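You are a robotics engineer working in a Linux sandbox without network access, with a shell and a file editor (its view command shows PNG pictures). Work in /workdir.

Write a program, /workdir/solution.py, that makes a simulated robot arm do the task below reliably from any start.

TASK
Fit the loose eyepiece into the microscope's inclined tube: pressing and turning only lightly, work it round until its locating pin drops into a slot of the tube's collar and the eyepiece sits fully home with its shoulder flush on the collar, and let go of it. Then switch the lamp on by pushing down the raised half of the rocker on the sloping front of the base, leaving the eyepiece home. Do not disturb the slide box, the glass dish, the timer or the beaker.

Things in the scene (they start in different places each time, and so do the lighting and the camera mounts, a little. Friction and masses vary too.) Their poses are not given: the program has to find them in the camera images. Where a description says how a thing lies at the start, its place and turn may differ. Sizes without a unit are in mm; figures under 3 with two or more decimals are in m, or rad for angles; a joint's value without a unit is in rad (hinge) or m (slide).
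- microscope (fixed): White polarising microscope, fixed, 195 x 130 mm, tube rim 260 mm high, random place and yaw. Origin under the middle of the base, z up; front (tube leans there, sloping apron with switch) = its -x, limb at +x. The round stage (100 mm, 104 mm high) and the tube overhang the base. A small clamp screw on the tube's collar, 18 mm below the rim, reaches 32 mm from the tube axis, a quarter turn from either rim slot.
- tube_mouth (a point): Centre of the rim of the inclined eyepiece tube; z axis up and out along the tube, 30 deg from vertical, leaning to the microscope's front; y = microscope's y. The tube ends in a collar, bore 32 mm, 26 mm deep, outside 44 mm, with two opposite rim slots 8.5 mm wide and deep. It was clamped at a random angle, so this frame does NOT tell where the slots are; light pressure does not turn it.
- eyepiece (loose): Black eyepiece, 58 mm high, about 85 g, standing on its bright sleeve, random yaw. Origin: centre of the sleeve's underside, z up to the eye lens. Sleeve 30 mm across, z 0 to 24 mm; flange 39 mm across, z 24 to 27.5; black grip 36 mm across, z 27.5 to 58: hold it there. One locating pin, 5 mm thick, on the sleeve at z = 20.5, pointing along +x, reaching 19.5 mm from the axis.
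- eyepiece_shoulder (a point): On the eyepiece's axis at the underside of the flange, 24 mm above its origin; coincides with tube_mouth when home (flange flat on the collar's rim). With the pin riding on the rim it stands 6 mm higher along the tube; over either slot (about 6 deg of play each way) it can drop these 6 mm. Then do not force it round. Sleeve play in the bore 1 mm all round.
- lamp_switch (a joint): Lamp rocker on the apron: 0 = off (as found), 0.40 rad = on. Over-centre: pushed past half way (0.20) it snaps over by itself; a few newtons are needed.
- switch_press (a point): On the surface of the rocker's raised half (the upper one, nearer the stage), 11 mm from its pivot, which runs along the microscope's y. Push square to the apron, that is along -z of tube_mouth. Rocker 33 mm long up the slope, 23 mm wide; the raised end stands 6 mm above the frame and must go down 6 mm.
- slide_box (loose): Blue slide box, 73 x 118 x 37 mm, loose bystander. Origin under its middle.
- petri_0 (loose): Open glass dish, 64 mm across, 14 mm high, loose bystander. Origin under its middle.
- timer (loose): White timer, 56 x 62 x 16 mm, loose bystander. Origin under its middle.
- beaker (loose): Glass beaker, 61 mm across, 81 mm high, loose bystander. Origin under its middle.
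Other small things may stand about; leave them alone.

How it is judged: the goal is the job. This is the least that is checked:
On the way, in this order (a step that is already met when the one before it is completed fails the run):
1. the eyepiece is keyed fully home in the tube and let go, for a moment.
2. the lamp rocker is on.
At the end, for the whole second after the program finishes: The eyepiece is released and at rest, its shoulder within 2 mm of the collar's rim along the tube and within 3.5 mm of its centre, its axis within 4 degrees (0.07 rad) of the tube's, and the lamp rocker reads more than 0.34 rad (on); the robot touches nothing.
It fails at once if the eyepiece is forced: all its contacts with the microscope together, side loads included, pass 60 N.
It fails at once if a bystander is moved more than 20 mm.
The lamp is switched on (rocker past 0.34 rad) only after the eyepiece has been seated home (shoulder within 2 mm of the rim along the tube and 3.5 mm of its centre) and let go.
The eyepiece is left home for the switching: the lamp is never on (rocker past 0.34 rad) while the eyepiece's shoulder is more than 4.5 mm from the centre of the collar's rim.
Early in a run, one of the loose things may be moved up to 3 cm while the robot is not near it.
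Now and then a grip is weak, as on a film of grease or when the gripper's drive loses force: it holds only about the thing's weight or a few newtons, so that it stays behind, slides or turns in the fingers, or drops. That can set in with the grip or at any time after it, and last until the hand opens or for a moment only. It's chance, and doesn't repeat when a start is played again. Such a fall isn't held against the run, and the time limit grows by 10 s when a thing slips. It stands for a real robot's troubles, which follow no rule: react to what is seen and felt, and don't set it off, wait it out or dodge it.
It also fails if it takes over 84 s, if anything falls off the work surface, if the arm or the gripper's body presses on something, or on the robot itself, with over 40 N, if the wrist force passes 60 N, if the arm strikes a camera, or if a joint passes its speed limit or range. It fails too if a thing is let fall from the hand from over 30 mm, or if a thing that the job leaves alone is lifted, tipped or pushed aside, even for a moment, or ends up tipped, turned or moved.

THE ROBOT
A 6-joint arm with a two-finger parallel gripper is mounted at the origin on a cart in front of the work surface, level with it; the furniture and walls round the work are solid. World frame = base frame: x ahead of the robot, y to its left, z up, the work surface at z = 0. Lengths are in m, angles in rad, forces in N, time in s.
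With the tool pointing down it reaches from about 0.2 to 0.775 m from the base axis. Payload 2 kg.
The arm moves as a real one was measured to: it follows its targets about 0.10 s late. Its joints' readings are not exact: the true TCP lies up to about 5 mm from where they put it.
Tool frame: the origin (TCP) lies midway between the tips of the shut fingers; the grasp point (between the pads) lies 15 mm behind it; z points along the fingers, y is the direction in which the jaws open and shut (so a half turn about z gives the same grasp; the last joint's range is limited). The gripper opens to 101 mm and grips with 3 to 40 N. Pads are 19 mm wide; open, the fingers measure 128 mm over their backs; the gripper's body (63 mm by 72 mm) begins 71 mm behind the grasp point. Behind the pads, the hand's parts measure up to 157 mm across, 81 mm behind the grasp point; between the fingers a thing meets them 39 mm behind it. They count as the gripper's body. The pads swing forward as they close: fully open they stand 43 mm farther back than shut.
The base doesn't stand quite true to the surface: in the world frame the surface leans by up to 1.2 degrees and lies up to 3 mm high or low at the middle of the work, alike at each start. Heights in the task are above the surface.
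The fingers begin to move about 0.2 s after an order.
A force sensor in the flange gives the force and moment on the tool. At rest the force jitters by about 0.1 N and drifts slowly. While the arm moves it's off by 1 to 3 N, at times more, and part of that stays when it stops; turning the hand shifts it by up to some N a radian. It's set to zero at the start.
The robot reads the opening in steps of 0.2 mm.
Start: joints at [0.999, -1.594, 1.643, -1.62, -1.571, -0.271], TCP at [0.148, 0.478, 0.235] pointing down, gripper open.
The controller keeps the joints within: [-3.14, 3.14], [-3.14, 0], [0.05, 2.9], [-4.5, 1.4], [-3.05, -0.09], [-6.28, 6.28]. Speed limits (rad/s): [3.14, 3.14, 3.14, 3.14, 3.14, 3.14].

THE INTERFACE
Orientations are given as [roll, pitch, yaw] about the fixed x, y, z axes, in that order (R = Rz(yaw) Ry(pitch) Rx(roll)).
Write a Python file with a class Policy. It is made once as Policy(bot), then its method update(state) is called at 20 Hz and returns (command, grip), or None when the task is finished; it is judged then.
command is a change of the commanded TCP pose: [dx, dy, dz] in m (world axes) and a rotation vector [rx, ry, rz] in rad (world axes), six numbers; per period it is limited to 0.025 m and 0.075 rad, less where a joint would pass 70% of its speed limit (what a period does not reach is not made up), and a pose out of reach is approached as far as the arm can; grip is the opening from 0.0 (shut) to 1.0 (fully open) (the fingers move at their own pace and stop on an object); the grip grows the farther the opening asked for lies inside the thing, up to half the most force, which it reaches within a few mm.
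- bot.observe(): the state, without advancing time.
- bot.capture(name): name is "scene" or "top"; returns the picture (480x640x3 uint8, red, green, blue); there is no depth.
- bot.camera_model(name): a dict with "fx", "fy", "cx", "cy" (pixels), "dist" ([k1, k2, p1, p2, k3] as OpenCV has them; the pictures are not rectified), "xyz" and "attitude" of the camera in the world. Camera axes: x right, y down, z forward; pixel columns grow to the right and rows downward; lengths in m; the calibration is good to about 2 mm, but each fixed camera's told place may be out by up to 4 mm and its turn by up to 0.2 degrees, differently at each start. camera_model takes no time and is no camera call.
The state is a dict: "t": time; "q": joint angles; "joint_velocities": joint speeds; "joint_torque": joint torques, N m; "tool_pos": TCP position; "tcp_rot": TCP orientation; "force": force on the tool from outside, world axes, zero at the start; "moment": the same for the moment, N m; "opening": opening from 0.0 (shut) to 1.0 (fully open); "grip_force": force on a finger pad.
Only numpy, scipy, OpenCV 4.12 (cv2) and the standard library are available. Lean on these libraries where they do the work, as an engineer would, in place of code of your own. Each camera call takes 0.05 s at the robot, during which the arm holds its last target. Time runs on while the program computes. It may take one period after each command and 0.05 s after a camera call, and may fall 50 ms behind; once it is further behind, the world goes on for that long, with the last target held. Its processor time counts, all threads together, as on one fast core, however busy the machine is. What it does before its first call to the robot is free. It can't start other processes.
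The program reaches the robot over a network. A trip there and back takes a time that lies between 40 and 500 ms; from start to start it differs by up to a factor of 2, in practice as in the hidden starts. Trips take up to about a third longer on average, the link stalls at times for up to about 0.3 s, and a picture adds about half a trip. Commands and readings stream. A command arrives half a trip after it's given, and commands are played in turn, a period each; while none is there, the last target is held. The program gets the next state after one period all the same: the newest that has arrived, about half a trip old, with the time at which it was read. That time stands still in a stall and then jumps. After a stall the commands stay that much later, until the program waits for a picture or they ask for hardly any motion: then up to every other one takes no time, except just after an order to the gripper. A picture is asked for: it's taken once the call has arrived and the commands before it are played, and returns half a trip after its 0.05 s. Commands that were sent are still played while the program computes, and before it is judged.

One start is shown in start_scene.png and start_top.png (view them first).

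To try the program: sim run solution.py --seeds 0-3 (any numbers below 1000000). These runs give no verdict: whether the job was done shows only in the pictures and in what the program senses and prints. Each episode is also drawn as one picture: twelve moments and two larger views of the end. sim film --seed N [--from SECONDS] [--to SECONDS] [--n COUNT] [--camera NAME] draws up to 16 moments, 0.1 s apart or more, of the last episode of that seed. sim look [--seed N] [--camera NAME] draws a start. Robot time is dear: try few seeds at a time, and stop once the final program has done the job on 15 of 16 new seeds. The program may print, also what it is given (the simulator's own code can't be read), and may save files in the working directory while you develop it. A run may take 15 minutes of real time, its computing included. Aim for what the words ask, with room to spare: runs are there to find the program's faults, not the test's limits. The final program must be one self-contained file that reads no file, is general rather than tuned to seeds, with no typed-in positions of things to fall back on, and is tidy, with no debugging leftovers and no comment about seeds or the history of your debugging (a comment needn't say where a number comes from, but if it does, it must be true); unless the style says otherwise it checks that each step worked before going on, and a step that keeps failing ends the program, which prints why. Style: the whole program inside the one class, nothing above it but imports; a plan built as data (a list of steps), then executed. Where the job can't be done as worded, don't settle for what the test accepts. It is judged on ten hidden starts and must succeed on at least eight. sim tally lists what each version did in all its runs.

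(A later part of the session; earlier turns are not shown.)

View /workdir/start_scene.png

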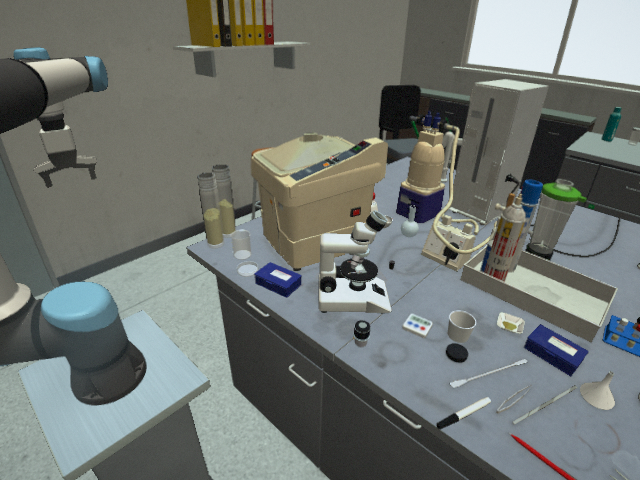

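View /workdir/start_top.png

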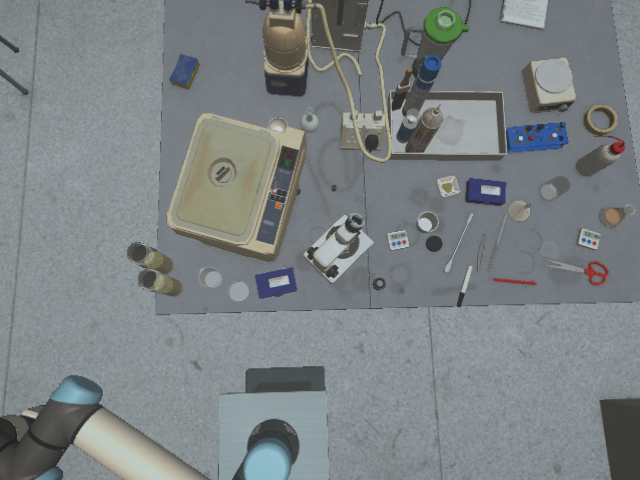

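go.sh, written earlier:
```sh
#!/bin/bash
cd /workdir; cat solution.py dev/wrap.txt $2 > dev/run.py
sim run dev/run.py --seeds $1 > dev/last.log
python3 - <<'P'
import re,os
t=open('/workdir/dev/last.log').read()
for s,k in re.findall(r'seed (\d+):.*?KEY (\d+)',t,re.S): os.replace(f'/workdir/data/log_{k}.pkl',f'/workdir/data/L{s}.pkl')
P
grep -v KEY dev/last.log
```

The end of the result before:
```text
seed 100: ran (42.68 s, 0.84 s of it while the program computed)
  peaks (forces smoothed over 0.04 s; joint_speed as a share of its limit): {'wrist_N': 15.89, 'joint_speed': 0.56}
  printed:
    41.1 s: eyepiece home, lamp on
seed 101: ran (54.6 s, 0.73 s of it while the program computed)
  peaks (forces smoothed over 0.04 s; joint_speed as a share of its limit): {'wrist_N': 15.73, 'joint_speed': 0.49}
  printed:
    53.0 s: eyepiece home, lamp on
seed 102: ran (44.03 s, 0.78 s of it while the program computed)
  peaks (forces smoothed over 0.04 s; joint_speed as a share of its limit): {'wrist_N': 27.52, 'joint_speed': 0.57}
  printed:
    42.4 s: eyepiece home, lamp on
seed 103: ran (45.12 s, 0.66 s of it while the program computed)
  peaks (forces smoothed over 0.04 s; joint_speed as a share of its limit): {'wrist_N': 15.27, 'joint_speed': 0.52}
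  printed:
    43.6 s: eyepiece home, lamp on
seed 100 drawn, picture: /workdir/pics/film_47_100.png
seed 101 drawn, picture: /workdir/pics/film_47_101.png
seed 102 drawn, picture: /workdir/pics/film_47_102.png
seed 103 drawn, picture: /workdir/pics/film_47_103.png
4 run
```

```bash
cd /workdir; dev/go.sh 102; cd dev; python3 plot.py 102
```

View /workdir/pics/z.png

View /workdir/pics/film_47_102.png

```text
seed 102: ran (42.33 s, 0.37 s of it while the program computed)
  peaks (forces smoothed over 0.04 s; joint_speed as a share of its limit): {'wrist_N': 16.45, 'joint_speed': 0.57}
  printed:
    40.7 s: eyepiece home, lamp on
    survey@0.0 approach@3.9 centre@5.6 turn pin@10.2 pick@13.2 carry@16.5 sight@18.6 enter@21.5 key@26.1 let go@29.3 switch on@30.1 withdraw@39.3 end@40.7
    su:0.85 su:0.99 su:1.00 ap:0.99 si:0.88 si:0.89 si:0.85 si:0.85 le:1.00 wi:1.00
    en:20.9 en:10.9 ke:0.4* seen:0.0 sw:6.7* sw:0.4* sw:2.1 seen:0.3 slant 0
seed 102 drawn, picture: /workdir/pics/film_48_102.png
1 run
```

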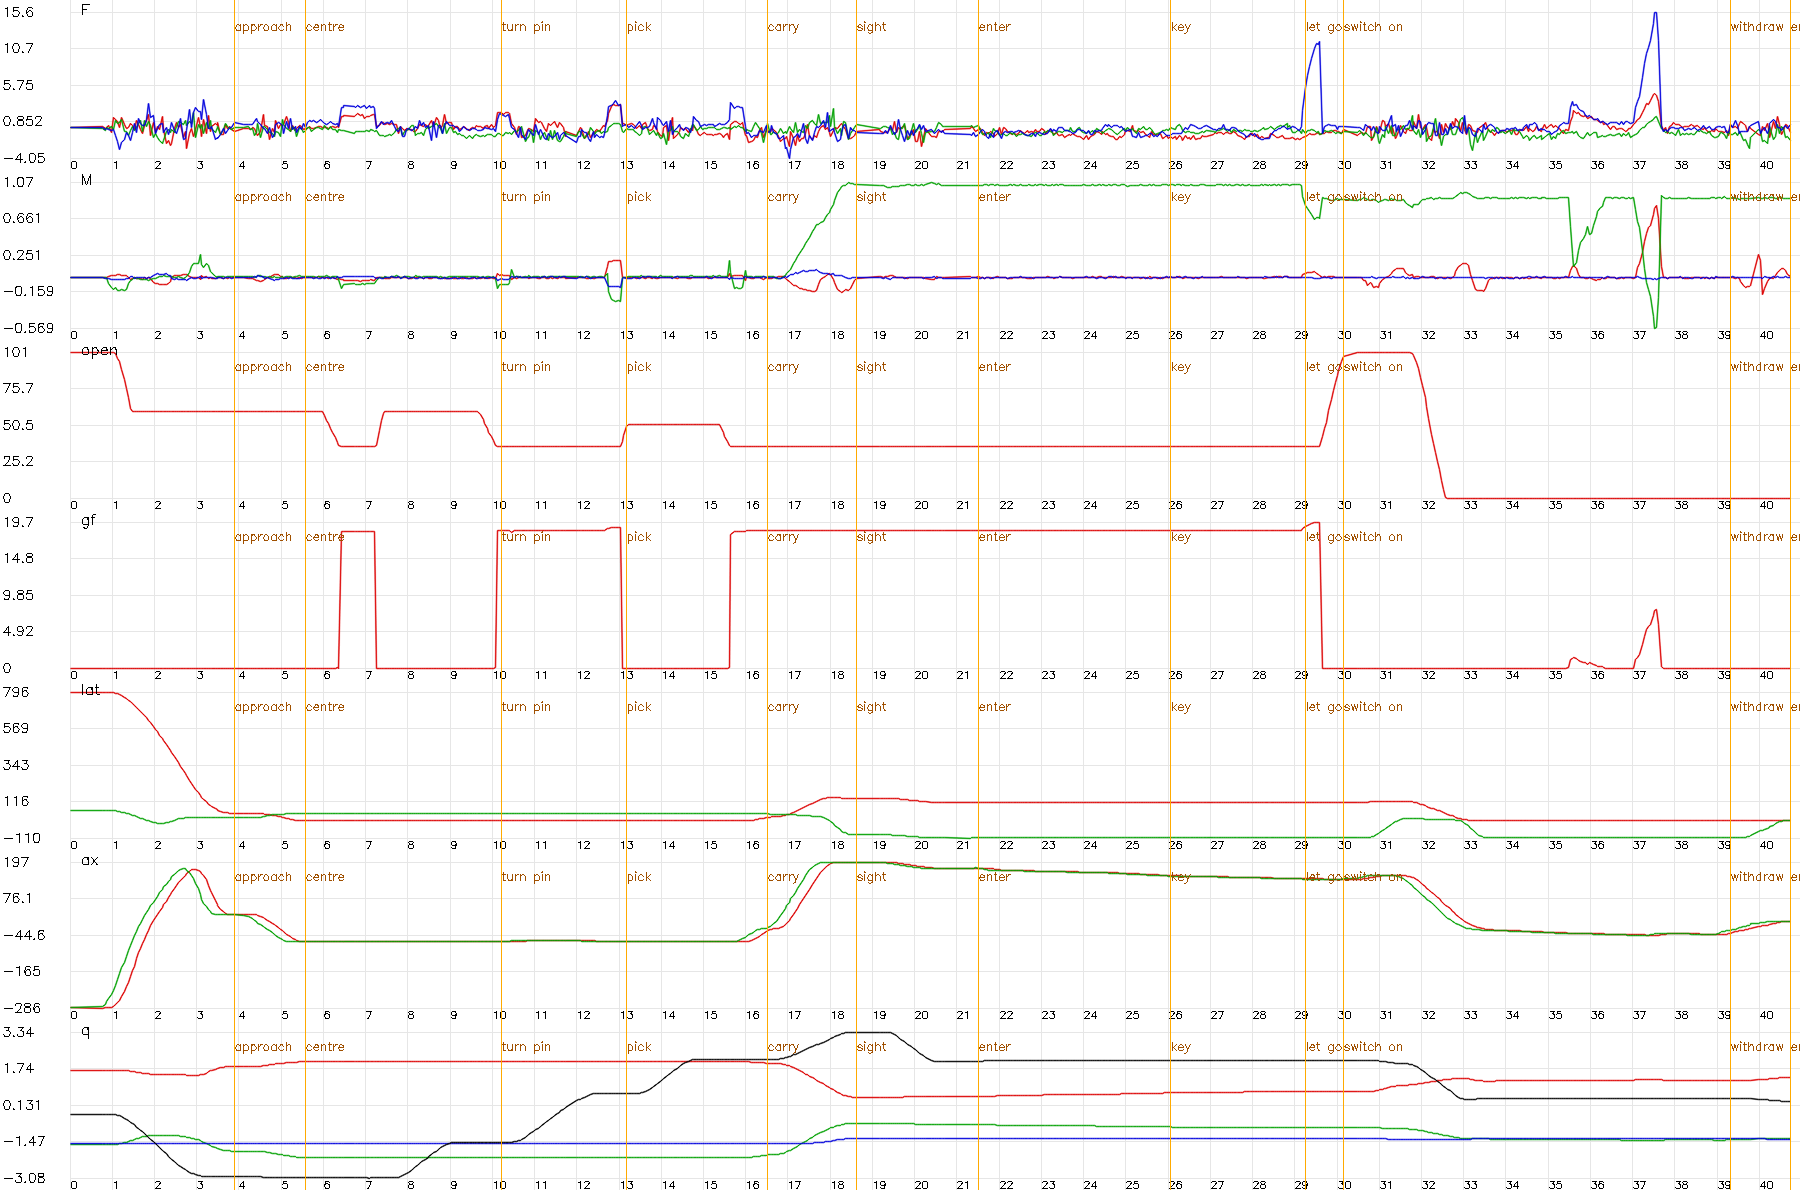

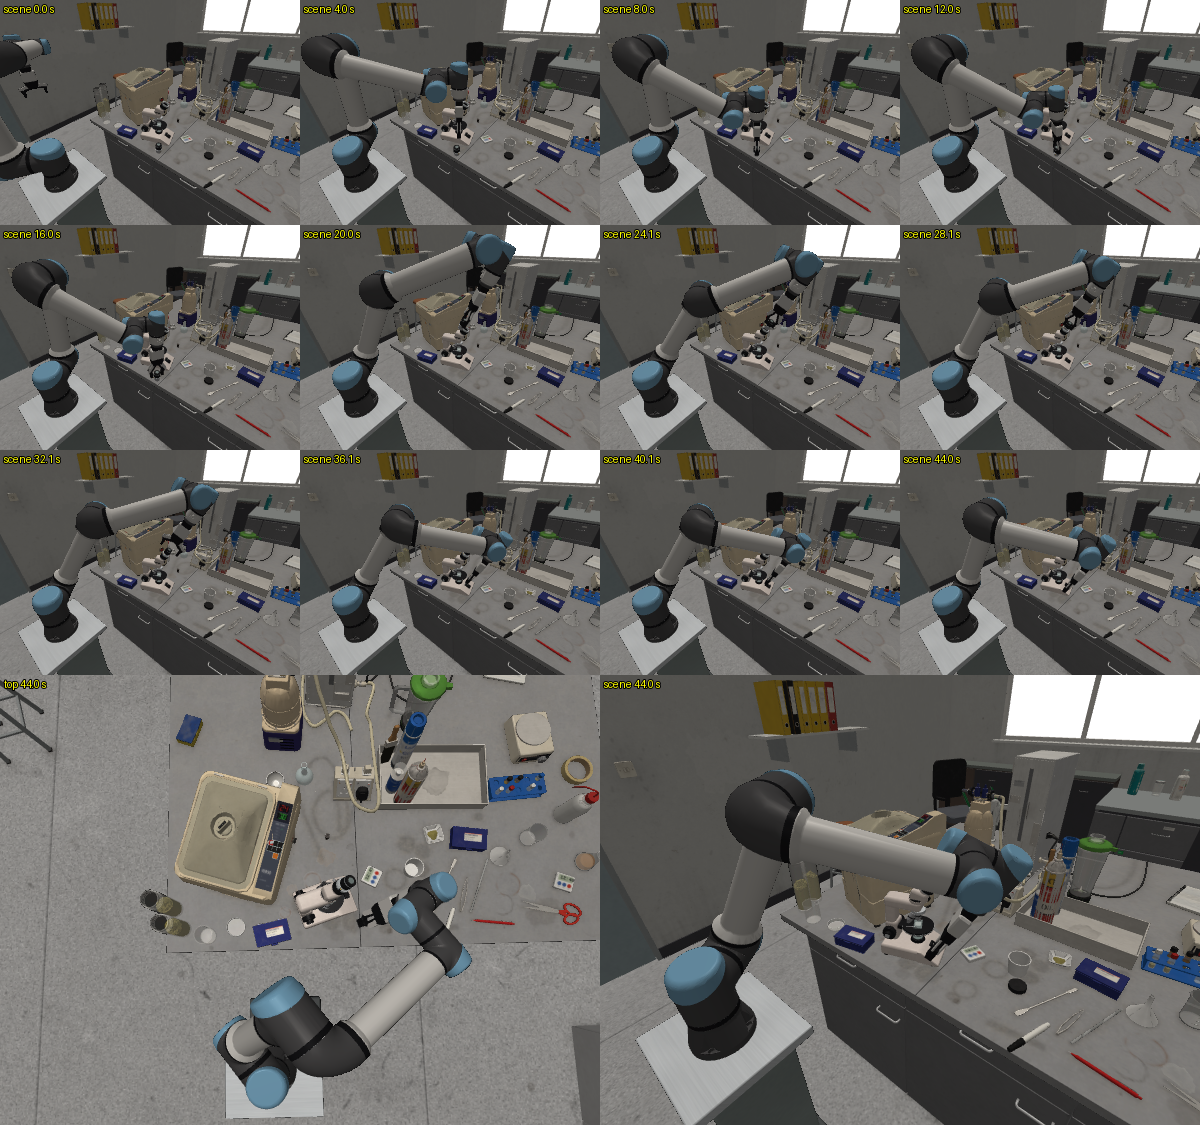

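```bash
cd /workdir && ls && sim tally && cat solution.py
```

```text
data
dev
pics
solution.py
start_scene.png
start_top.png
versions 1-4: 20 runs
version 5, dev/run.py: 4 runs, on seeds 0-3; peak wrist force 14 N, highest fall 0 mm, largest shift of a thing to be left alone 0 mm
version 6, dev/run.py: 1 runs, on seeds 4; peak wrist force 11 N, highest fall 0 mm, largest shift of a thing to be left alone 0 mm
version 7, dev/run.py: 4 runs, on seeds 5-8; peak wrist force 16 N, highest fall 0 mm, largest shift of a thing to be left alone 0 mm
version 8, dev/run.py: 3 runs, on seeds 10-12; peak wrist force 33 N, highest fall 12 mm, largest shift of a thing to be left alone 18 mm
version 9, dev/run.py: 2 runs, on seeds 13-14; peak wrist force 15 N, highest fall 0 mm, largest shift of a thing to be left alone 0 mm
version 10, dev/run.py: 2 runs, on seeds 15-16; peak wrist force 16 N, highest fall 0 mm, largest shift of a thing to be left alone 0 mm
version 11, dev/run.py: 2 runs, on seeds 17-18; peak wrist force 18 N, highest fall 2 mm, largest shift of a thing to be left alone 2 mm
version 12, dev/run.py: 2 runs, on seeds 19-20; peak wrist force 16 N, highest fall 0 mm, largest shift of a thing to be left alone 0 mm
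version 13, dev/run.py: 2 runs, on seeds 19-20; peak wrist force 17 N, highest fall 0 mm, largest shift of a thing to be left alone 0 mm
version 14, dev/run.py: 1 runs, on seeds 18; peak wrist force 15 N, highest fall 3 mm, largest shift of a thing to be left alone 2 mm
version 15, solution.py as it stands: 4 runs, on seeds 100-103; peak wrist force 28 N, highest fall 0 mm, largest shift of a thing to be left alone 0 mm
version 16, dev/run.py: 1 runs, on seeds 102; peak wrist force 16 N, highest fall 0 mm, largest shift of a thing to be left alone 0 mm
import cv2
import numpy as np
from scipy.ndimage import gaussian_filter1d, map_coordinates, uniform_filter1d
from scipy.optimize import least_squares
from scipy.spatial import ConvexHull
from scipy.spatial.transform import Rotation, Slerp


class Policy:
    """Keys the eyepiece into the microscope's tube, then switches the lamp on.

    The arm often cannot reach far enough to line the hand up with the tube, so the
    eyepiece is gripped at a slant. A slanted hand can turn it only a little in the tube,
    so its pin is first turned on the bench to suit the slots seen in the collar.

    Poses are 4x4 matrices in m. Outline models of things are in mm.
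    """

    PERIOD = 0.05
    CAMERAS = ("scene", "top")
    X, Y, Z = np.eye(3)

    # Arm and gripper.
    SHOULDER_HEIGHT, UPPER_ARM, FOREARM = 0.1625, 0.425, 0.3922
    WRIST_SIDE, WRIST_DROP, WRIST_TO_TCP = 0.1333, 0.0997, 0.333
    REACH = 0.806                # shoulder to first wrist joint, elbow still a little bent
    FULL_OPENING = 0.101
    AROUND, LOOSE, SQUEEZE = 0.060, 0.051, 0.025   # openings: to go round the eyepiece, free it, hold it
    PAD_BEHIND_TCP = 0.0192      # middle of the pads when they hold the eyepiece
    STIFFNESS = 13000.0          # N/m, hand against something rigid

    # Microscope, in its own frame.
    TUBE_LEAN = np.radians(30)
    MOUTH = np.array([-0.0535, -0.0001, 0.2604])
    ROCKER_PIVOT = np.array([-0.0730, 0.0, 0.0390])   # level with the top of its frame

    # Eyepiece. A "height" is that of its shoulder over the rim, along the tube.
    SHOULDER = 0.024
    PIN_ON_RIM = 0.006
    HOME_WITHIN = 0.002
    HOVER = 0.036
    SPIN_LIFT = 0.002
    GRIP_MIDDLE = 0.044          # of the black grip, from the sleeve's end
    LYING_HEIGHT, LYING_TIP = 0.019, 1.6   # its axis when it lies on flange and grip

    class Setback(Exception):
        """A step did not work; `resume` names the step to go on with."""

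        def __init__(self, reason, resume):
            super().__init__(reason)
            self.resume = resume

    # ------------------------------------------------------------------ the plan

    def __init__(self, bot):
        self.bot = bot
        # (name, action, step that follows unless the action returns another)
        self.plan = [
            ("survey", self.survey, "approach"),
            ("approach", self.approach, "centre"),
            ("centre", self.centre, "turn pin"),
            ("turn pin", self.turn_pin, "pick"),
            ("pick", self.pick, "carry"),
            ("carry", self.carry, "sight"),
            ("sight", self.sight, "enter"),
            ("enter", self.enter, "key"),
            ("key", self.key, "let go"),
            ("let go", self.let_go, "switch on"),
            ("switch on", self.switch_on, "withdraw"),
            ("withdraw", self.withdraw, None),
            # Only after a setback:
            ("back out", self.back_out, "carry"),
            ("grip again", self.grip_again, "back out"),
            ("put back", self.put_back, "find again"),
            ("find again", self.find_again, "approach"),
            ("stand up", self.stand_up, "approach"),
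        ]
        self.build_models()
        self.state = None
        self.target = None
        self.grip = 1.0
        self.holding = False
        self.shift = np.zeros(3)     # where the cameras see the hand, less where the arm puts it
        self.script = self.execute()

    def update(self, state):
        self.state = state
        command = next(self.script, None)
        return None if command is None else (command, self.grip)

    def execute(self):
        self.target = self.tool_pose()
        steps = {name: (action, following) for name, action, following in self.plan}
        failures = dict.fromkeys(steps, 0)
        name = self.plan[0][0]
        while name is not None:
            action, following = steps[name]
            try:
                name = (yield from action()) or following
            except self.Setback as setback:
                failures[name] += 1
                print(f"{self.state['t']:.1f} s, {name}: {setback}")
                if failures[name] >= 3 or setback.resume not in steps:
                    print(f"Giving up at '{name}': {setback}")
                    return
                name = setback.resume
        print(f"{self.state['t']:.1f} s: eyepiece home, lamp on")

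    # ------------------------------------------------------------------ steps

    def survey(self):
        """Find the microscope, its slots and the eyepiece, and choose how to hold it."""
        yield from self.wait(self.PERIOD)
        self.cameras = {name: self.camera(name) for name in self.CAMERAS}
        self.background = {name: self.bot.capture(name).astype(np.float32) for name in self.CAMERAS}
        views = [self.view(name, self.background[name]) for name in self.CAMERAS]
        self.find_microscope(views)
        self.slot = self.find_slot(views)
        self.find_eyepiece(views)
        self.paint_out_eyepiece()
        self.choose_hold()
        yield from self.swing_to_eyepiece()

    def approach(self):
        """Look again from close by, as the eyepiece may have been moved, and go down round it."""
        view = self.look("scene")
        if not self.track_eyepiece(view, 0.04):
            raise self.Setback("the eyepiece is not standing where it was", "find again")
        self.pin = self.find_pin([(view, self.moved(self.standing, -self.scene_bias))])
        hand = self.level_hand(self.sight_line() + np.pi / 2, self.standing[:3, 3])
        yield from self.move(self.moved(hand, 0.06 * self.Z), hand, speed=0.12)

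    def centre(self):
        """Grip it in two directions, which brings it onto the hand's axis, and get to see its pin."""
        yield from self.close()
        quarter = np.copysign(np.pi / 2, self.state["q"][5])
        yield from self.show_pin(quarter)
        yield from self.show_pin(np.copysign(np.pi, self.state["q"][5]))
        yield from self.move(self.level_hand_here(), settle=False)
        yield from self.open(self.AROUND)
        jaws = self.target[:3, 1]
        yield from self.move(self.level_hand(np.arctan2(jaws[1], jaws[0]), self.standing[:3, 3]))
        yield from self.close()
        yield from self.show_pin(-quarter)
        if self.pin is None:
            raise self.Setback("the pin is not to be seen", "find again")

    def turn_pin(self):
        """Turn the eyepiece just off the bench so that its pin will meet a slot, and stand it down."""
        yield from self.spin(self.spin_angle(self.lean_heading() + self.pin_wanted - self.pin))
        yield from self.move(self.level_hand_here())
        self.require_grip()
        yield from self.open(self.LOOSE)

    def pick(self):
        """Take the eyepiece at the chosen slant and lift it."""
        self.twist, self.offset, self.pin_in_hand = self.best_twist, np.zeros(2), self.pin_wanted
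        self.picked_at = self.pose(self.turn(self.Z, self.lean_heading()), self.standing[:3, 3])
        hand = self.nearer_half_turn(self.picked_at @ self.slanted_hold(self.slant))
        self.hold = self.picked_hold = np.linalg.inv(self.picked_at) @ hand
        yield from self.move(hand)
        yield from self.close()
        self.holding = True
        yield from self.move(self.moved(hand, 0.05 * self.Z), speed=0.1, settle=False)

    def carry(self):
        """Bring it over the tube, with the jaws turned out of the top camera's way."""
        shown = self.over_tube()
        ray = shown[:3, :3].T @ (self.cameras["top"]["xyz"] - shown[:3, 3])
        shown = shown @ self.pose(self.turn(self.Z, self.half_wrap(np.arctan2(ray[1], ray[0]))))
        way = [self.beside_tube(shown)] if self.target[2, 3] < 0.2 else []
        yield from self.move(*way, shown, speed=0.25)

    def sight(self):
        """Measure the held eyepiece and its pin against the tube, with both cameras."""
        shots = self.shoot()
        self.fit_in_hand(shots)
        self.require_reach()
        yield from self.move(self.hand_at(self.HOVER), speed=0.1)
        shots += self.shoot()
        self.fit_in_hand(shots)
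        if not self.aim_pin(shots):
            quarter = np.copysign(np.pi / 2, -self.state["q"][5])
            half_turn = [self.over_tube() @ self.pose(self.turn(self.Z, k * quarter)) for k in range(3)]
            yield from self.move(*half_turn, speed=0.1)
            self.aim_pin(self.shoot())
            yield from self.move(*half_turn[1::-1], settle=False)
        self.require_reach()
        yield from self.move(self.hand_at(self.HOVER), speed=0.1, settle=False)

    def enter(self):
        """Feel the sleeve into the bore, trying places close by if it lands on the rim."""
        clear, inside = self.SHOULDER + 0.003, self.SHOULDER - 0.003
        for offset in [np.zeros(2)] + [0.0015 * self.heading(a)[:2] for a in np.arange(6) * np.pi / 3]:
            self.offset = offset
            yield from self.move(self.hand_at(clear), speed=0.03, turn_rate=0.6)
            height, stopped = yield from self.feel(self.hand_at, clear, inside)
            if not stopped:
                break
            clear = height + 0.0015
            yield from self.move(self.hand_at(clear), speed=0.02, settle=False)
        else:
            raise self.Setback("the sleeve does not find the bore", "back out")
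        _, stopped = yield from self.feel(self.hand_at, inside - 0.001, self.PIN_ON_RIM + 0.005, lead=0.002)
        if stopped:
            raise self.Setback("the sleeve sticks in the bore", "back out")

    def key(self):
        """Press lightly, and work the eyepiece round until the pin drops into the slot."""
        clear = self.PIN_ON_RIM + 0.002
        aim = self.twist
        for angle in np.radians([0, 9, -9, 18, -18, 27, -27]):
            self.twist = aim + angle
            if not self.in_reach(clear):
                continue
            yield from self.move(self.hand_at(clear), speed=0.015, turn_rate=0.4)
            height, _ = yield from self.feel(self.hand_at, clear, -0.003)
            if height < self.PIN_ON_RIM / 2:
                return
            clear = height + 0.0015
            yield from self.move(self.hand_at(clear), speed=0.02, settle=False)
        self.twist = aim
        raise self.Setback("the pin does not find a slot", "back out")

    def let_go(self):
        """Open wide, which also draws the pads back, and see that the eyepiece is home."""
        self.holding = False
        yield from self.open(self.FULL_OPENING)
        self.height = self.height_in_tube("scene")
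        if self.height is None:
            raise self.Setback("the eyepiece has left the tube", "find again")
        if self.height > self.HOME_WITHIN:
            raise self.Setback("the eyepiece is not home", "grip again")

    def switch_on(self):
        """Push the rocker's raised half with the shut fingertips, and feel that it stays down."""
        up_slope, across, normal = self.tube[:3, :3].T
        pivot = self.microscope[:3, :3] @ self.ROCKER_PIVOT + self.microscope[:3, 3] - self.shift
        level = self.nearer_half_turn(self.pose(np.c_[-up_slope, across, -normal], pivot))
        side = across * np.sign(-across @ pivot)
        away = self.moved(self.target, 0.012 * self.Z)
        yield from self.move(away, self.reachable(self.moved(away, 0.12 * side)), settle=False)
        self.grip = 0.0
        over = self.moved(level, 0.016 * up_slope + 0.020 * normal)
        beside = self.reachable(self.moved(over, 0.025 * normal + 0.11 * side))
        self.way_out = [over, beside]
        yield from self.move(beside, over, speed=0.3, settle=False)
        for along in (0.016, 0.012, 0.020):
            def hand(height):
                return self.moved(level, along * up_slope + height * normal)

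            yield from self.move(hand(0.015), speed=0.04)
            raised, _ = yield from self.feel(hand, 0.015, -0.006, lead=0.0018, on_pad=True)
            pressed, _ = yield from self.feel(hand, raised - 0.001, raised - 0.009, force=7.0, lead=0.0012)
            yield from self.move(hand(pressed + 0.005), speed=0.04)
            stays, _ = yield from self.feel(hand, pressed + 0.005, pressed + 0.0018, lead=0.0015, on_pad=True)
            yield from self.move(hand(0.015), speed=0.08, settle=False)
            if raised - stays > 0.0035:
                return
        raise self.Setback("the rocker does not stay down", None)

    def withdraw(self):
        """Take the hand clear, and see that the eyepiece is still home."""
        yield from self.move(*self.way_out, speed=0.15)
        height = self.height_in_tube("top")
        if height is None or height > self.HOME_WITHIN:
            raise self.Setback("the eyepiece is no longer seen to be home", None)

    # ------------------------------------------------------------------ steps after a setback

    def back_out(self):
        """Draw the eyepiece out along the tube, to measure it afresh."""
        yield from self.move(self.hand_at(self.HOVER), speed=0.03, turn_rate=0.3, settle=False)
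        self.offset = np.zeros(2)

    def grip_again(self):
        """Take a fresh grip on the eyepiece that rests in the tube, askew on its pin."""
        yield from self.open(self.AROUND)
        self.hold = self.picked_hold
< truncated lines 299-885 >
...self.Z
        tube = self.turn(Y, -self.TUBE_LEAN) @ Z
        mouth = np.array([-52.7, 0, 260])
        base = np.vstack([self.prism([(92.4, 45.7), (-42.9, 45.7), (-96.1, 13.7)], 63.1),
                          self.prism([(92.4, 6), (-42.9, 6), (-96.1, 6)], 62)])
        self.microscope_parts = [
            self.solid(base, "white"),
            self.solid(self.prism([(90.3, 195.6), (-10, 195.6), (-25, 172), (89.3, 172)], 25.5), "white"),  # arm
            self.solid(self.prism([(52, 46), (92, 46), (92, 175), (52, 175)], 22)),  # limb
            self.solid(self.prism([(40, 46), (92, 46), (92, 108), (40, 108)], 32)),  # focus block
            self.solid(self.prism([(20, 190), (-35, 190), (-50, 218), (-10, 241), (18, 222)], 24)),  # head
            self.solid(self.cylinder(-6 * X, Z, 108, 185, 25)),  # nosepiece
            self.solid(self.cylinder(-10.9 * X, Z, 100.4, 104, 50.2), "black"),  # stage
            self.solid(self.cylinder(-10.2 * X, Z, 46, 52, 22.7), "black"),  # lamp
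            self.solid(self.cylinder(71.3 * X + 80 * Z, Y, 30.3, 45.5, 21.3), "black"),  # focus knobs
            self.solid(self.cylinder(71.3 * X + 80 * Z, -Y, 30.3, 45.5, 21.3), "black"),
            self.solid(self.prism([(-50.9, 41.2), (-85.6, 20.6), (-53, 44.9), (-86.6, 22.3)], 14.3),
                       "black"),  # rocker
            self.solid(self.cylinder(mouth, tube, -30, -9.2, 22.3), "black"),  # collar
            self.solid(self.cylinder(mouth, tube, -8, 0, 23.5)),  # rim
            self.arc(mouth - 9.2 * tube, tube, 20.9, "white", near=0.3),  # the rim's lower edge
            self.arc(mouth, tube, 15.4, "black", near=0.65),  # the bore, near side
            self.arc(mouth - 9.2 * tube, -tube, 17, "black", near=0.65),  # the bore, far side
        ]
        self.lens = self.arc(58 * Z, Z, 9.6, "white")
        self.eyepiece_parts = [self.solid(self.cylinder(0 * Z, Z, 27.5, 58, 17.6), "black"), self.lens]
        self.sleeve = [self.solid(self.cylinder(0 * Z, Z, 0.5, 24, 14.6), "new"),
                       self.solid(self.cylinder(0 * Z, Z, 19, 27, 17))]

        # (x, y, z, bright or dark, cameras that see it)
        scene, top, both = ("scene",), ("top",), self.CAMERAS
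        self.microscope_marks = [
            (-68, 0, 28, -1, scene), (-76, 0, 24, -1, scene), (-48, 0, 104, -1, scene), (-35, 28, 104, -1, scene),
            (-35, -28, 104, -1, scene), (-10, 40, 104, -1, both), (73, 42, 80, -1, both), (-38, 0, 240, -1, scene),
            (-50, 0, 260, -1, top), (-80, 45, 24, 1, both), (-80, -45, 24, 1, scene), (-50, 50, 35, 1, both),
            (-10, 55, 46, 1, scene), (30, 55, 46, 1, both), (70, 0, 196, 1, both), (35, 0, 196, 1, both)]
        ring = [self.heading(a)[:2] for a in np.arange(8) * np.pi / 4]
        self.eyepiece_marks = (3 * [(0, 0, 58, 1, both)] + 2 * [(0, 0, 30, -1, scene)]
                               + [(*14 * r, 58, -1, both) for r in ring] + [(*28 * r, 50, 1, top) for r in ring])

    def held_parts(self, hold, sleeve=True):
        """What shows of the eyepiece between the fingers, and the parts of the hand that hide it."""
        pad = [(x * w, y, -z) for w, y, z in [(11, 18, 2), (11, 28, 2), (13, 18, 40), (14, 42, 32)] for x in (-1, 1)]
        link = [(x * 15, y, -z) for y, z in [(18, 32), (42, 30), (0, 80), (32, 90)] for x in (-1, 1)]
        body = [(x * 22, y * 38, -z) for x in (-1, 1) for y in (-1, 1) for z in (78, 230)]
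        hand = [np.array(piece) * [1, side, 1] for piece in (pad, link) for side in (-1, 1)] + [np.array(body)]
        parts = [self.solid(piece @ hold[:3, :3].T + 1000 * hold[:3, 3]) for piece in hand]
        parts += [self.solid(self.cylinder(0 * self.Z, self.Z, 28.3, 57.5, 17)), self.lens,
                  self.arc(27.8 * self.Z, self.Z, 17.9, "black", near=0.4)]
        return parts + self.sleeve if sleeve else parts

    def circle(self, centre, axis, radius):
        first = self.unit(np.cross(axis, [1.0, 0.3, 0.2]))
        angles = np.arange(24)[:, None] * np.pi / 12
        return centre + radius * (np.cos(angles) * first + np.sin(angles) * np.cross(axis, first))

    def cylinder(self, origin, axis, start, end, radius):
        return np.vstack([self.circle(origin + h * axis, axis, radius) for h in (start, end)])

    @staticmethod
    def prism(profile, half_width):
        return np.array([(x, y, z) for x, z in profile for y in (-half_width, half_width)], float)

    @staticmethod
    def solid(corners, shows=None):
        """A convex part. It hides what is behind it, and its outline shows as "black", as "white"
        (only between the first half of its corners) or as "new" against the first pictures."""
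        return {"corners": corners / 1000, "shows": shows,
                "faces": np.unique(ConvexHull(corners / 1000).equations.round(6), axis=0)}

    def arc(self, centre, axis, radius, shows, near=-2.0):
        """A circle, "black" or "white" inside. Only what lies `near` radii towards the camera counts,
        or away from it if the axis points away."""
        return {"corners": self.circle(centre, axis, radius) / 1000, "shows": shows, "axis": axis, "near": near}

    def outline(self, view, parts, pose):
        """Visible points of the parts' outlines, the image directions in which the picture should
        brighten there, and which of them are looked for in the picture of what has changed."""
        camera = view["camera"]
        eye = (camera["xyz"] - pose[:3, 3]) @ pose[:3, :3]
        found = []
        for part in parts:
            if part["shows"] is None:
                continue
            corners = part["corners"]
            pixels = self.project(camera, corners @ pose[:3, :3].T + pose[:3, 3])
            first = cv2.convexHull(pixels.astype(np.float32), returnPoints=False)[:, 0]
            second = np.roll(first, -1)
            sides = pixels[second] - pixels[first]
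            lengths = np.linalg.norm(sides, axis=1)
            ends = np.r_[0, np.cumsum(lengths)]
            stations = np.arange(0.01, ends[-1], 1.0)
            side = np.searchsorted(ends, stations) - 1
            share = ((stations - ends[side]) / lengths[side])[:, None]
            points = corners[first[side]] * (1 - share) + corners[second[side]] * share
            normals = sides[side, ::-1] * [1, -1] / lengths[side, None] * (1 if part["shows"] == "black" else -1)
            keep = np.ones(len(points), bool)
            if "axis" in part:
                centre, towards = corners.mean(axis=0), self.unit(eye - corners.mean(axis=0))
                upright = towards @ part["axis"]
                keep &= abs(upright) > 0.2 or part["near"] > 0
                level = self.unit(towards - upright * part["axis"]) * np.sign(upright)
                keep &= (points - centre) @ level > part["near"] * np.linalg.norm(corners[0] - centre)
            elif part["shows"] == "white":
                keep &= np.maximum(first, second)[side] < len(corners) // 2
            found.append((part, points[keep], normals[keep]))
        points, normals = (np.vstack([entry[k] for entry in found]) for k in (1, 2))
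        owners = np.repeat([id(part) for part, _, _ in found], [len(entry[1]) for entry in found])
        new = np.isin(owners, [id(part) for part in parts if part["shows"] == "new"])
        rays = self.unit(eye - points)
        visible = np.ones(len(points), bool)
        for part in parts:
            if "faces" in part:
                slope = rays @ part["faces"][:, :3].T + 1e-12
                cut = -(points @ part["faces"][:, :3].T + part["faces"][:, 3]) / slope
                enters, leaves = np.where(slope < 0, cut, -1).max(axis=1), np.where(slope > 0, cut, 9).min(axis=1)
                visible &= (np.maximum(enters, 0.001) >= leaves) | (owners == id(part))
        return points[visible], normals[visible], new[visible]

    # ------------------------------------------------------------------ image fitting

    def search(self, views, marks, yaws):
        """The few rough (place, yaw) on the bench at which a pattern of bright and dark marks fits best."""
        cell, border = 0.004, 25
        grid = np.stack(np.meshgrid(np.arange(0.2, 0.9, cell), np.arange(-0.8, 0.5, cell), [0.0], indexing="ij"), -1)
        grid = grid[:, :, 0]
        layers = {}
        for view in views:
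            picture = np.log(cv2.GaussianBlur(view["grey"], (0, 0), 1) + 30)
            for z in {mark[2] for mark in marks if view["name"] in mark[4]}:
                pixels = self.project(view["camera"], grid + z / 1000 * self.Z).astype(np.float32)
                layers[view["name"], z] = cv2.remap(picture, pixels, None, cv2.INTER_LINEAR,
                                                    borderMode=cv2.BORDER_REPLICATE)
        inner = grid[border:-border, border:-border]
        best = []
        for yaw in yaws:
            shades = {1: [], -1: []}
            for x, y, z, shade, names in marks:
                i, j = border + np.round(self.turn(self.Z, yaw)[:2, :2] @ [x, y] / 1000 / cell).astype(int)
                shades[shade] += [layers[name, z][i:i + inner.shape[0], j:j + inner.shape[1]] for name in names]
            score = sum(shade * np.mean(found, axis=0) - 0.5 * np.std(found, axis=0)
                        for shade, found in shades.items())
            peaks = score == cv2.dilate(score, np.ones((9, 9)))
            order = np.argsort(-score[peaks])[:5]
            best += [(value, spot, yaw) for value, spot in zip(score[peaks][order], inner[peaks][order])]
        return [entry[1:] for entry in sorted(best, key=lambda entry: -entry[0])[:5]]

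    @staticmethod
    def sample(view, pixels, new):
        """Picture values at pixels whose first axis runs over the outline's points."""
        values = np.empty(pixels.shape[:-1])
        for rows, picture in ((~new, view["grey"]), (new, view["change"])):
            values[rows] = map_coordinates(picture, np.moveaxis(pixels[rows], -1, 0)[::-1], order=1)
        return values

    def edges(self, view, pixels, normals, new, distance):
        """The edge near each outline point, and a weight that grows with its contrast."""
        steps = np.arange(-distance - 1.5, distance + 1.51, 0.25)
        profile = self.sample(view, pixels[:, None] + normals[:, None] * steps[:, None], new)
        slope = 4 * gaussian_filter1d(profile, 2, axis=1, order=1)
        rows = np.arange(len(pixels))[:, None]
        peak = 6 + np.argmax((slope * np.exp(-0.5 * (steps / distance) ** 2))[:, 6:-6], axis=1)
        for _ in range(3):
            peak += np.argmax(slope[rows, peak[:, None] + [-1, 0, 1]], axis=1) - 1
        before, top, after = slope[rows, peak[:, None] + [-1, 0, 1]].T
        offset = steps[peak] + 0.25 * np.clip((before - after) / np.minimum(2 * (before + after) - 4 * top, -1e-6),
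                                              -1, 1)
        return pixels + normals * offset[:, None], np.clip((top - 4) / 16, 0, 1) * (np.abs(offset) < distance)

    def fit(self, views, parts, place, spread, ranges=(2, 1.5, 1.5), scan=None):
        """Fit a model's outline to the edges in the views.

        place(x, index) is the model's pose in one view. x starts at zero, is expected to stay within
        `spread`, and begins with a shift, which is first scanned over `scan` if given.
        Returns x and the share of the outline that lies on an edge.
        """
        spread = np.array(spread)
        x = np.zeros(len(spread))

        def pixels(x, index, points):
            pose = place(x, index)
            return self.project(views[index]["camera"], points @ pose[:3, :3].T + pose[:3, 3])

        def outlines():
            return [self.outline(view, parts, place(x, index)) for index, view in enumerate(views)]

        if scan is not None:
            shifts = np.stack(np.meshgrid(*(np.arange(-s, s + 1e-4, 0.002) for s in scan)), -1).reshape(-1, 3)
            score = np.zeros(len(shifts))
            for index, (points, normals, new) in enumerate(outlines()):
                camera, origin = views[index]["camera"], place(x, index)[:3, 3]
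                axes = [place(step, index)[:3, 3] - origin for step in np.eye(len(x))[:3]]
                moved = pixels(x, index, points)[:, None] + self.project(camera, origin + shifts @ axes)
                moved -= self.project(camera, origin)
                outside, inside = (self.sample(views[index], moved + s * normals[:, None], new) for s in (1, -1))
                score += np.clip(outside - inside, -50, 50).sum(axis=0)
            x[:3] = shifts[score.argmax()]

        for distance in ranges:
            matches = [(points, normals, *self.edges(views[index], pixels(x, index, points), normals, new, distance))
                       for index, (points, normals, new) in enumerate(outlines())]
            weights = np.concatenate([match[3] for match in matches])

            def misses(x):
                return np.concatenate([np.sum((pixels(x, index, points) - found) * normals, axis=1)
                                       for index, (points, normals, found, _) in enumerate(matches)])

            x = least_squares(lambda x: np.r_[weights * misses(x), 0.5 * x / spread], x, loss="soft_l1",
                              f_scale=distance / 6, x_scale=spread, max_nfev=8).x
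        return x, np.mean((weights > 0.3) & (np.abs(misses(x)) < 0.8)) if len(weights) else 0.0

    # ------------------------------------------------------------------ geometry

    @staticmethod
    def project(camera, points):
        local = (points - camera["xyz"]) @ camera["rot"]
        x, y = local[..., 0] / local[..., 2], local[..., 1] / local[..., 2]
        k1, k2, p1, p2, k3 = camera["dist"]
        r2 = x * x + y * y
        radial = 1 + r2 * (k1 + r2 * (k2 + r2 * k3)) + 2 * (p1 * y + p2 * x)
        return np.stack([x * radial + p2 * r2, y * radial + p1 * r2], -1) * camera["focal"] + camera["centre"]

    @staticmethod
    def rays(camera, pixels):
        flat = cv2.undistortPoints(((pixels - camera["centre"]) / camera["focal"]).reshape(-1, 1, 2),
                                   np.eye(3), camera["dist"])[:, 0]
        return np.c_[flat, np.ones(len(flat))] @ camera["rot"].T

    @staticmethod
    def pose(rotation=np.eye(3), point=(0, 0, 0)):
        pose = np.eye(4)
        pose[:3, :3], pose[:3, 3] = rotation, point
        return pose

    def moved(self, pose, step):
        return self.pose(pose[:3, :3], pose[:3, 3] + step)

    @staticmethod
    def turn(axis, angle):
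        return Rotation.from_rotvec(axis * angle).as_matrix()

    @staticmethod
    def heading(angle):
        return np.array([np.cos(angle), np.sin(angle), 0.0])

    @staticmethod
    def unit(vectors):
        return vectors / np.linalg.norm(vectors, axis=-1, keepdims=True)

    @staticmethod
    def wrap(angle):
        return (angle + np.pi) % (2 * np.pi) - np.pi

    @staticmethod
    def half_wrap(angle):
        return (angle + np.pi / 2) % np.pi - np.pi / 2
```

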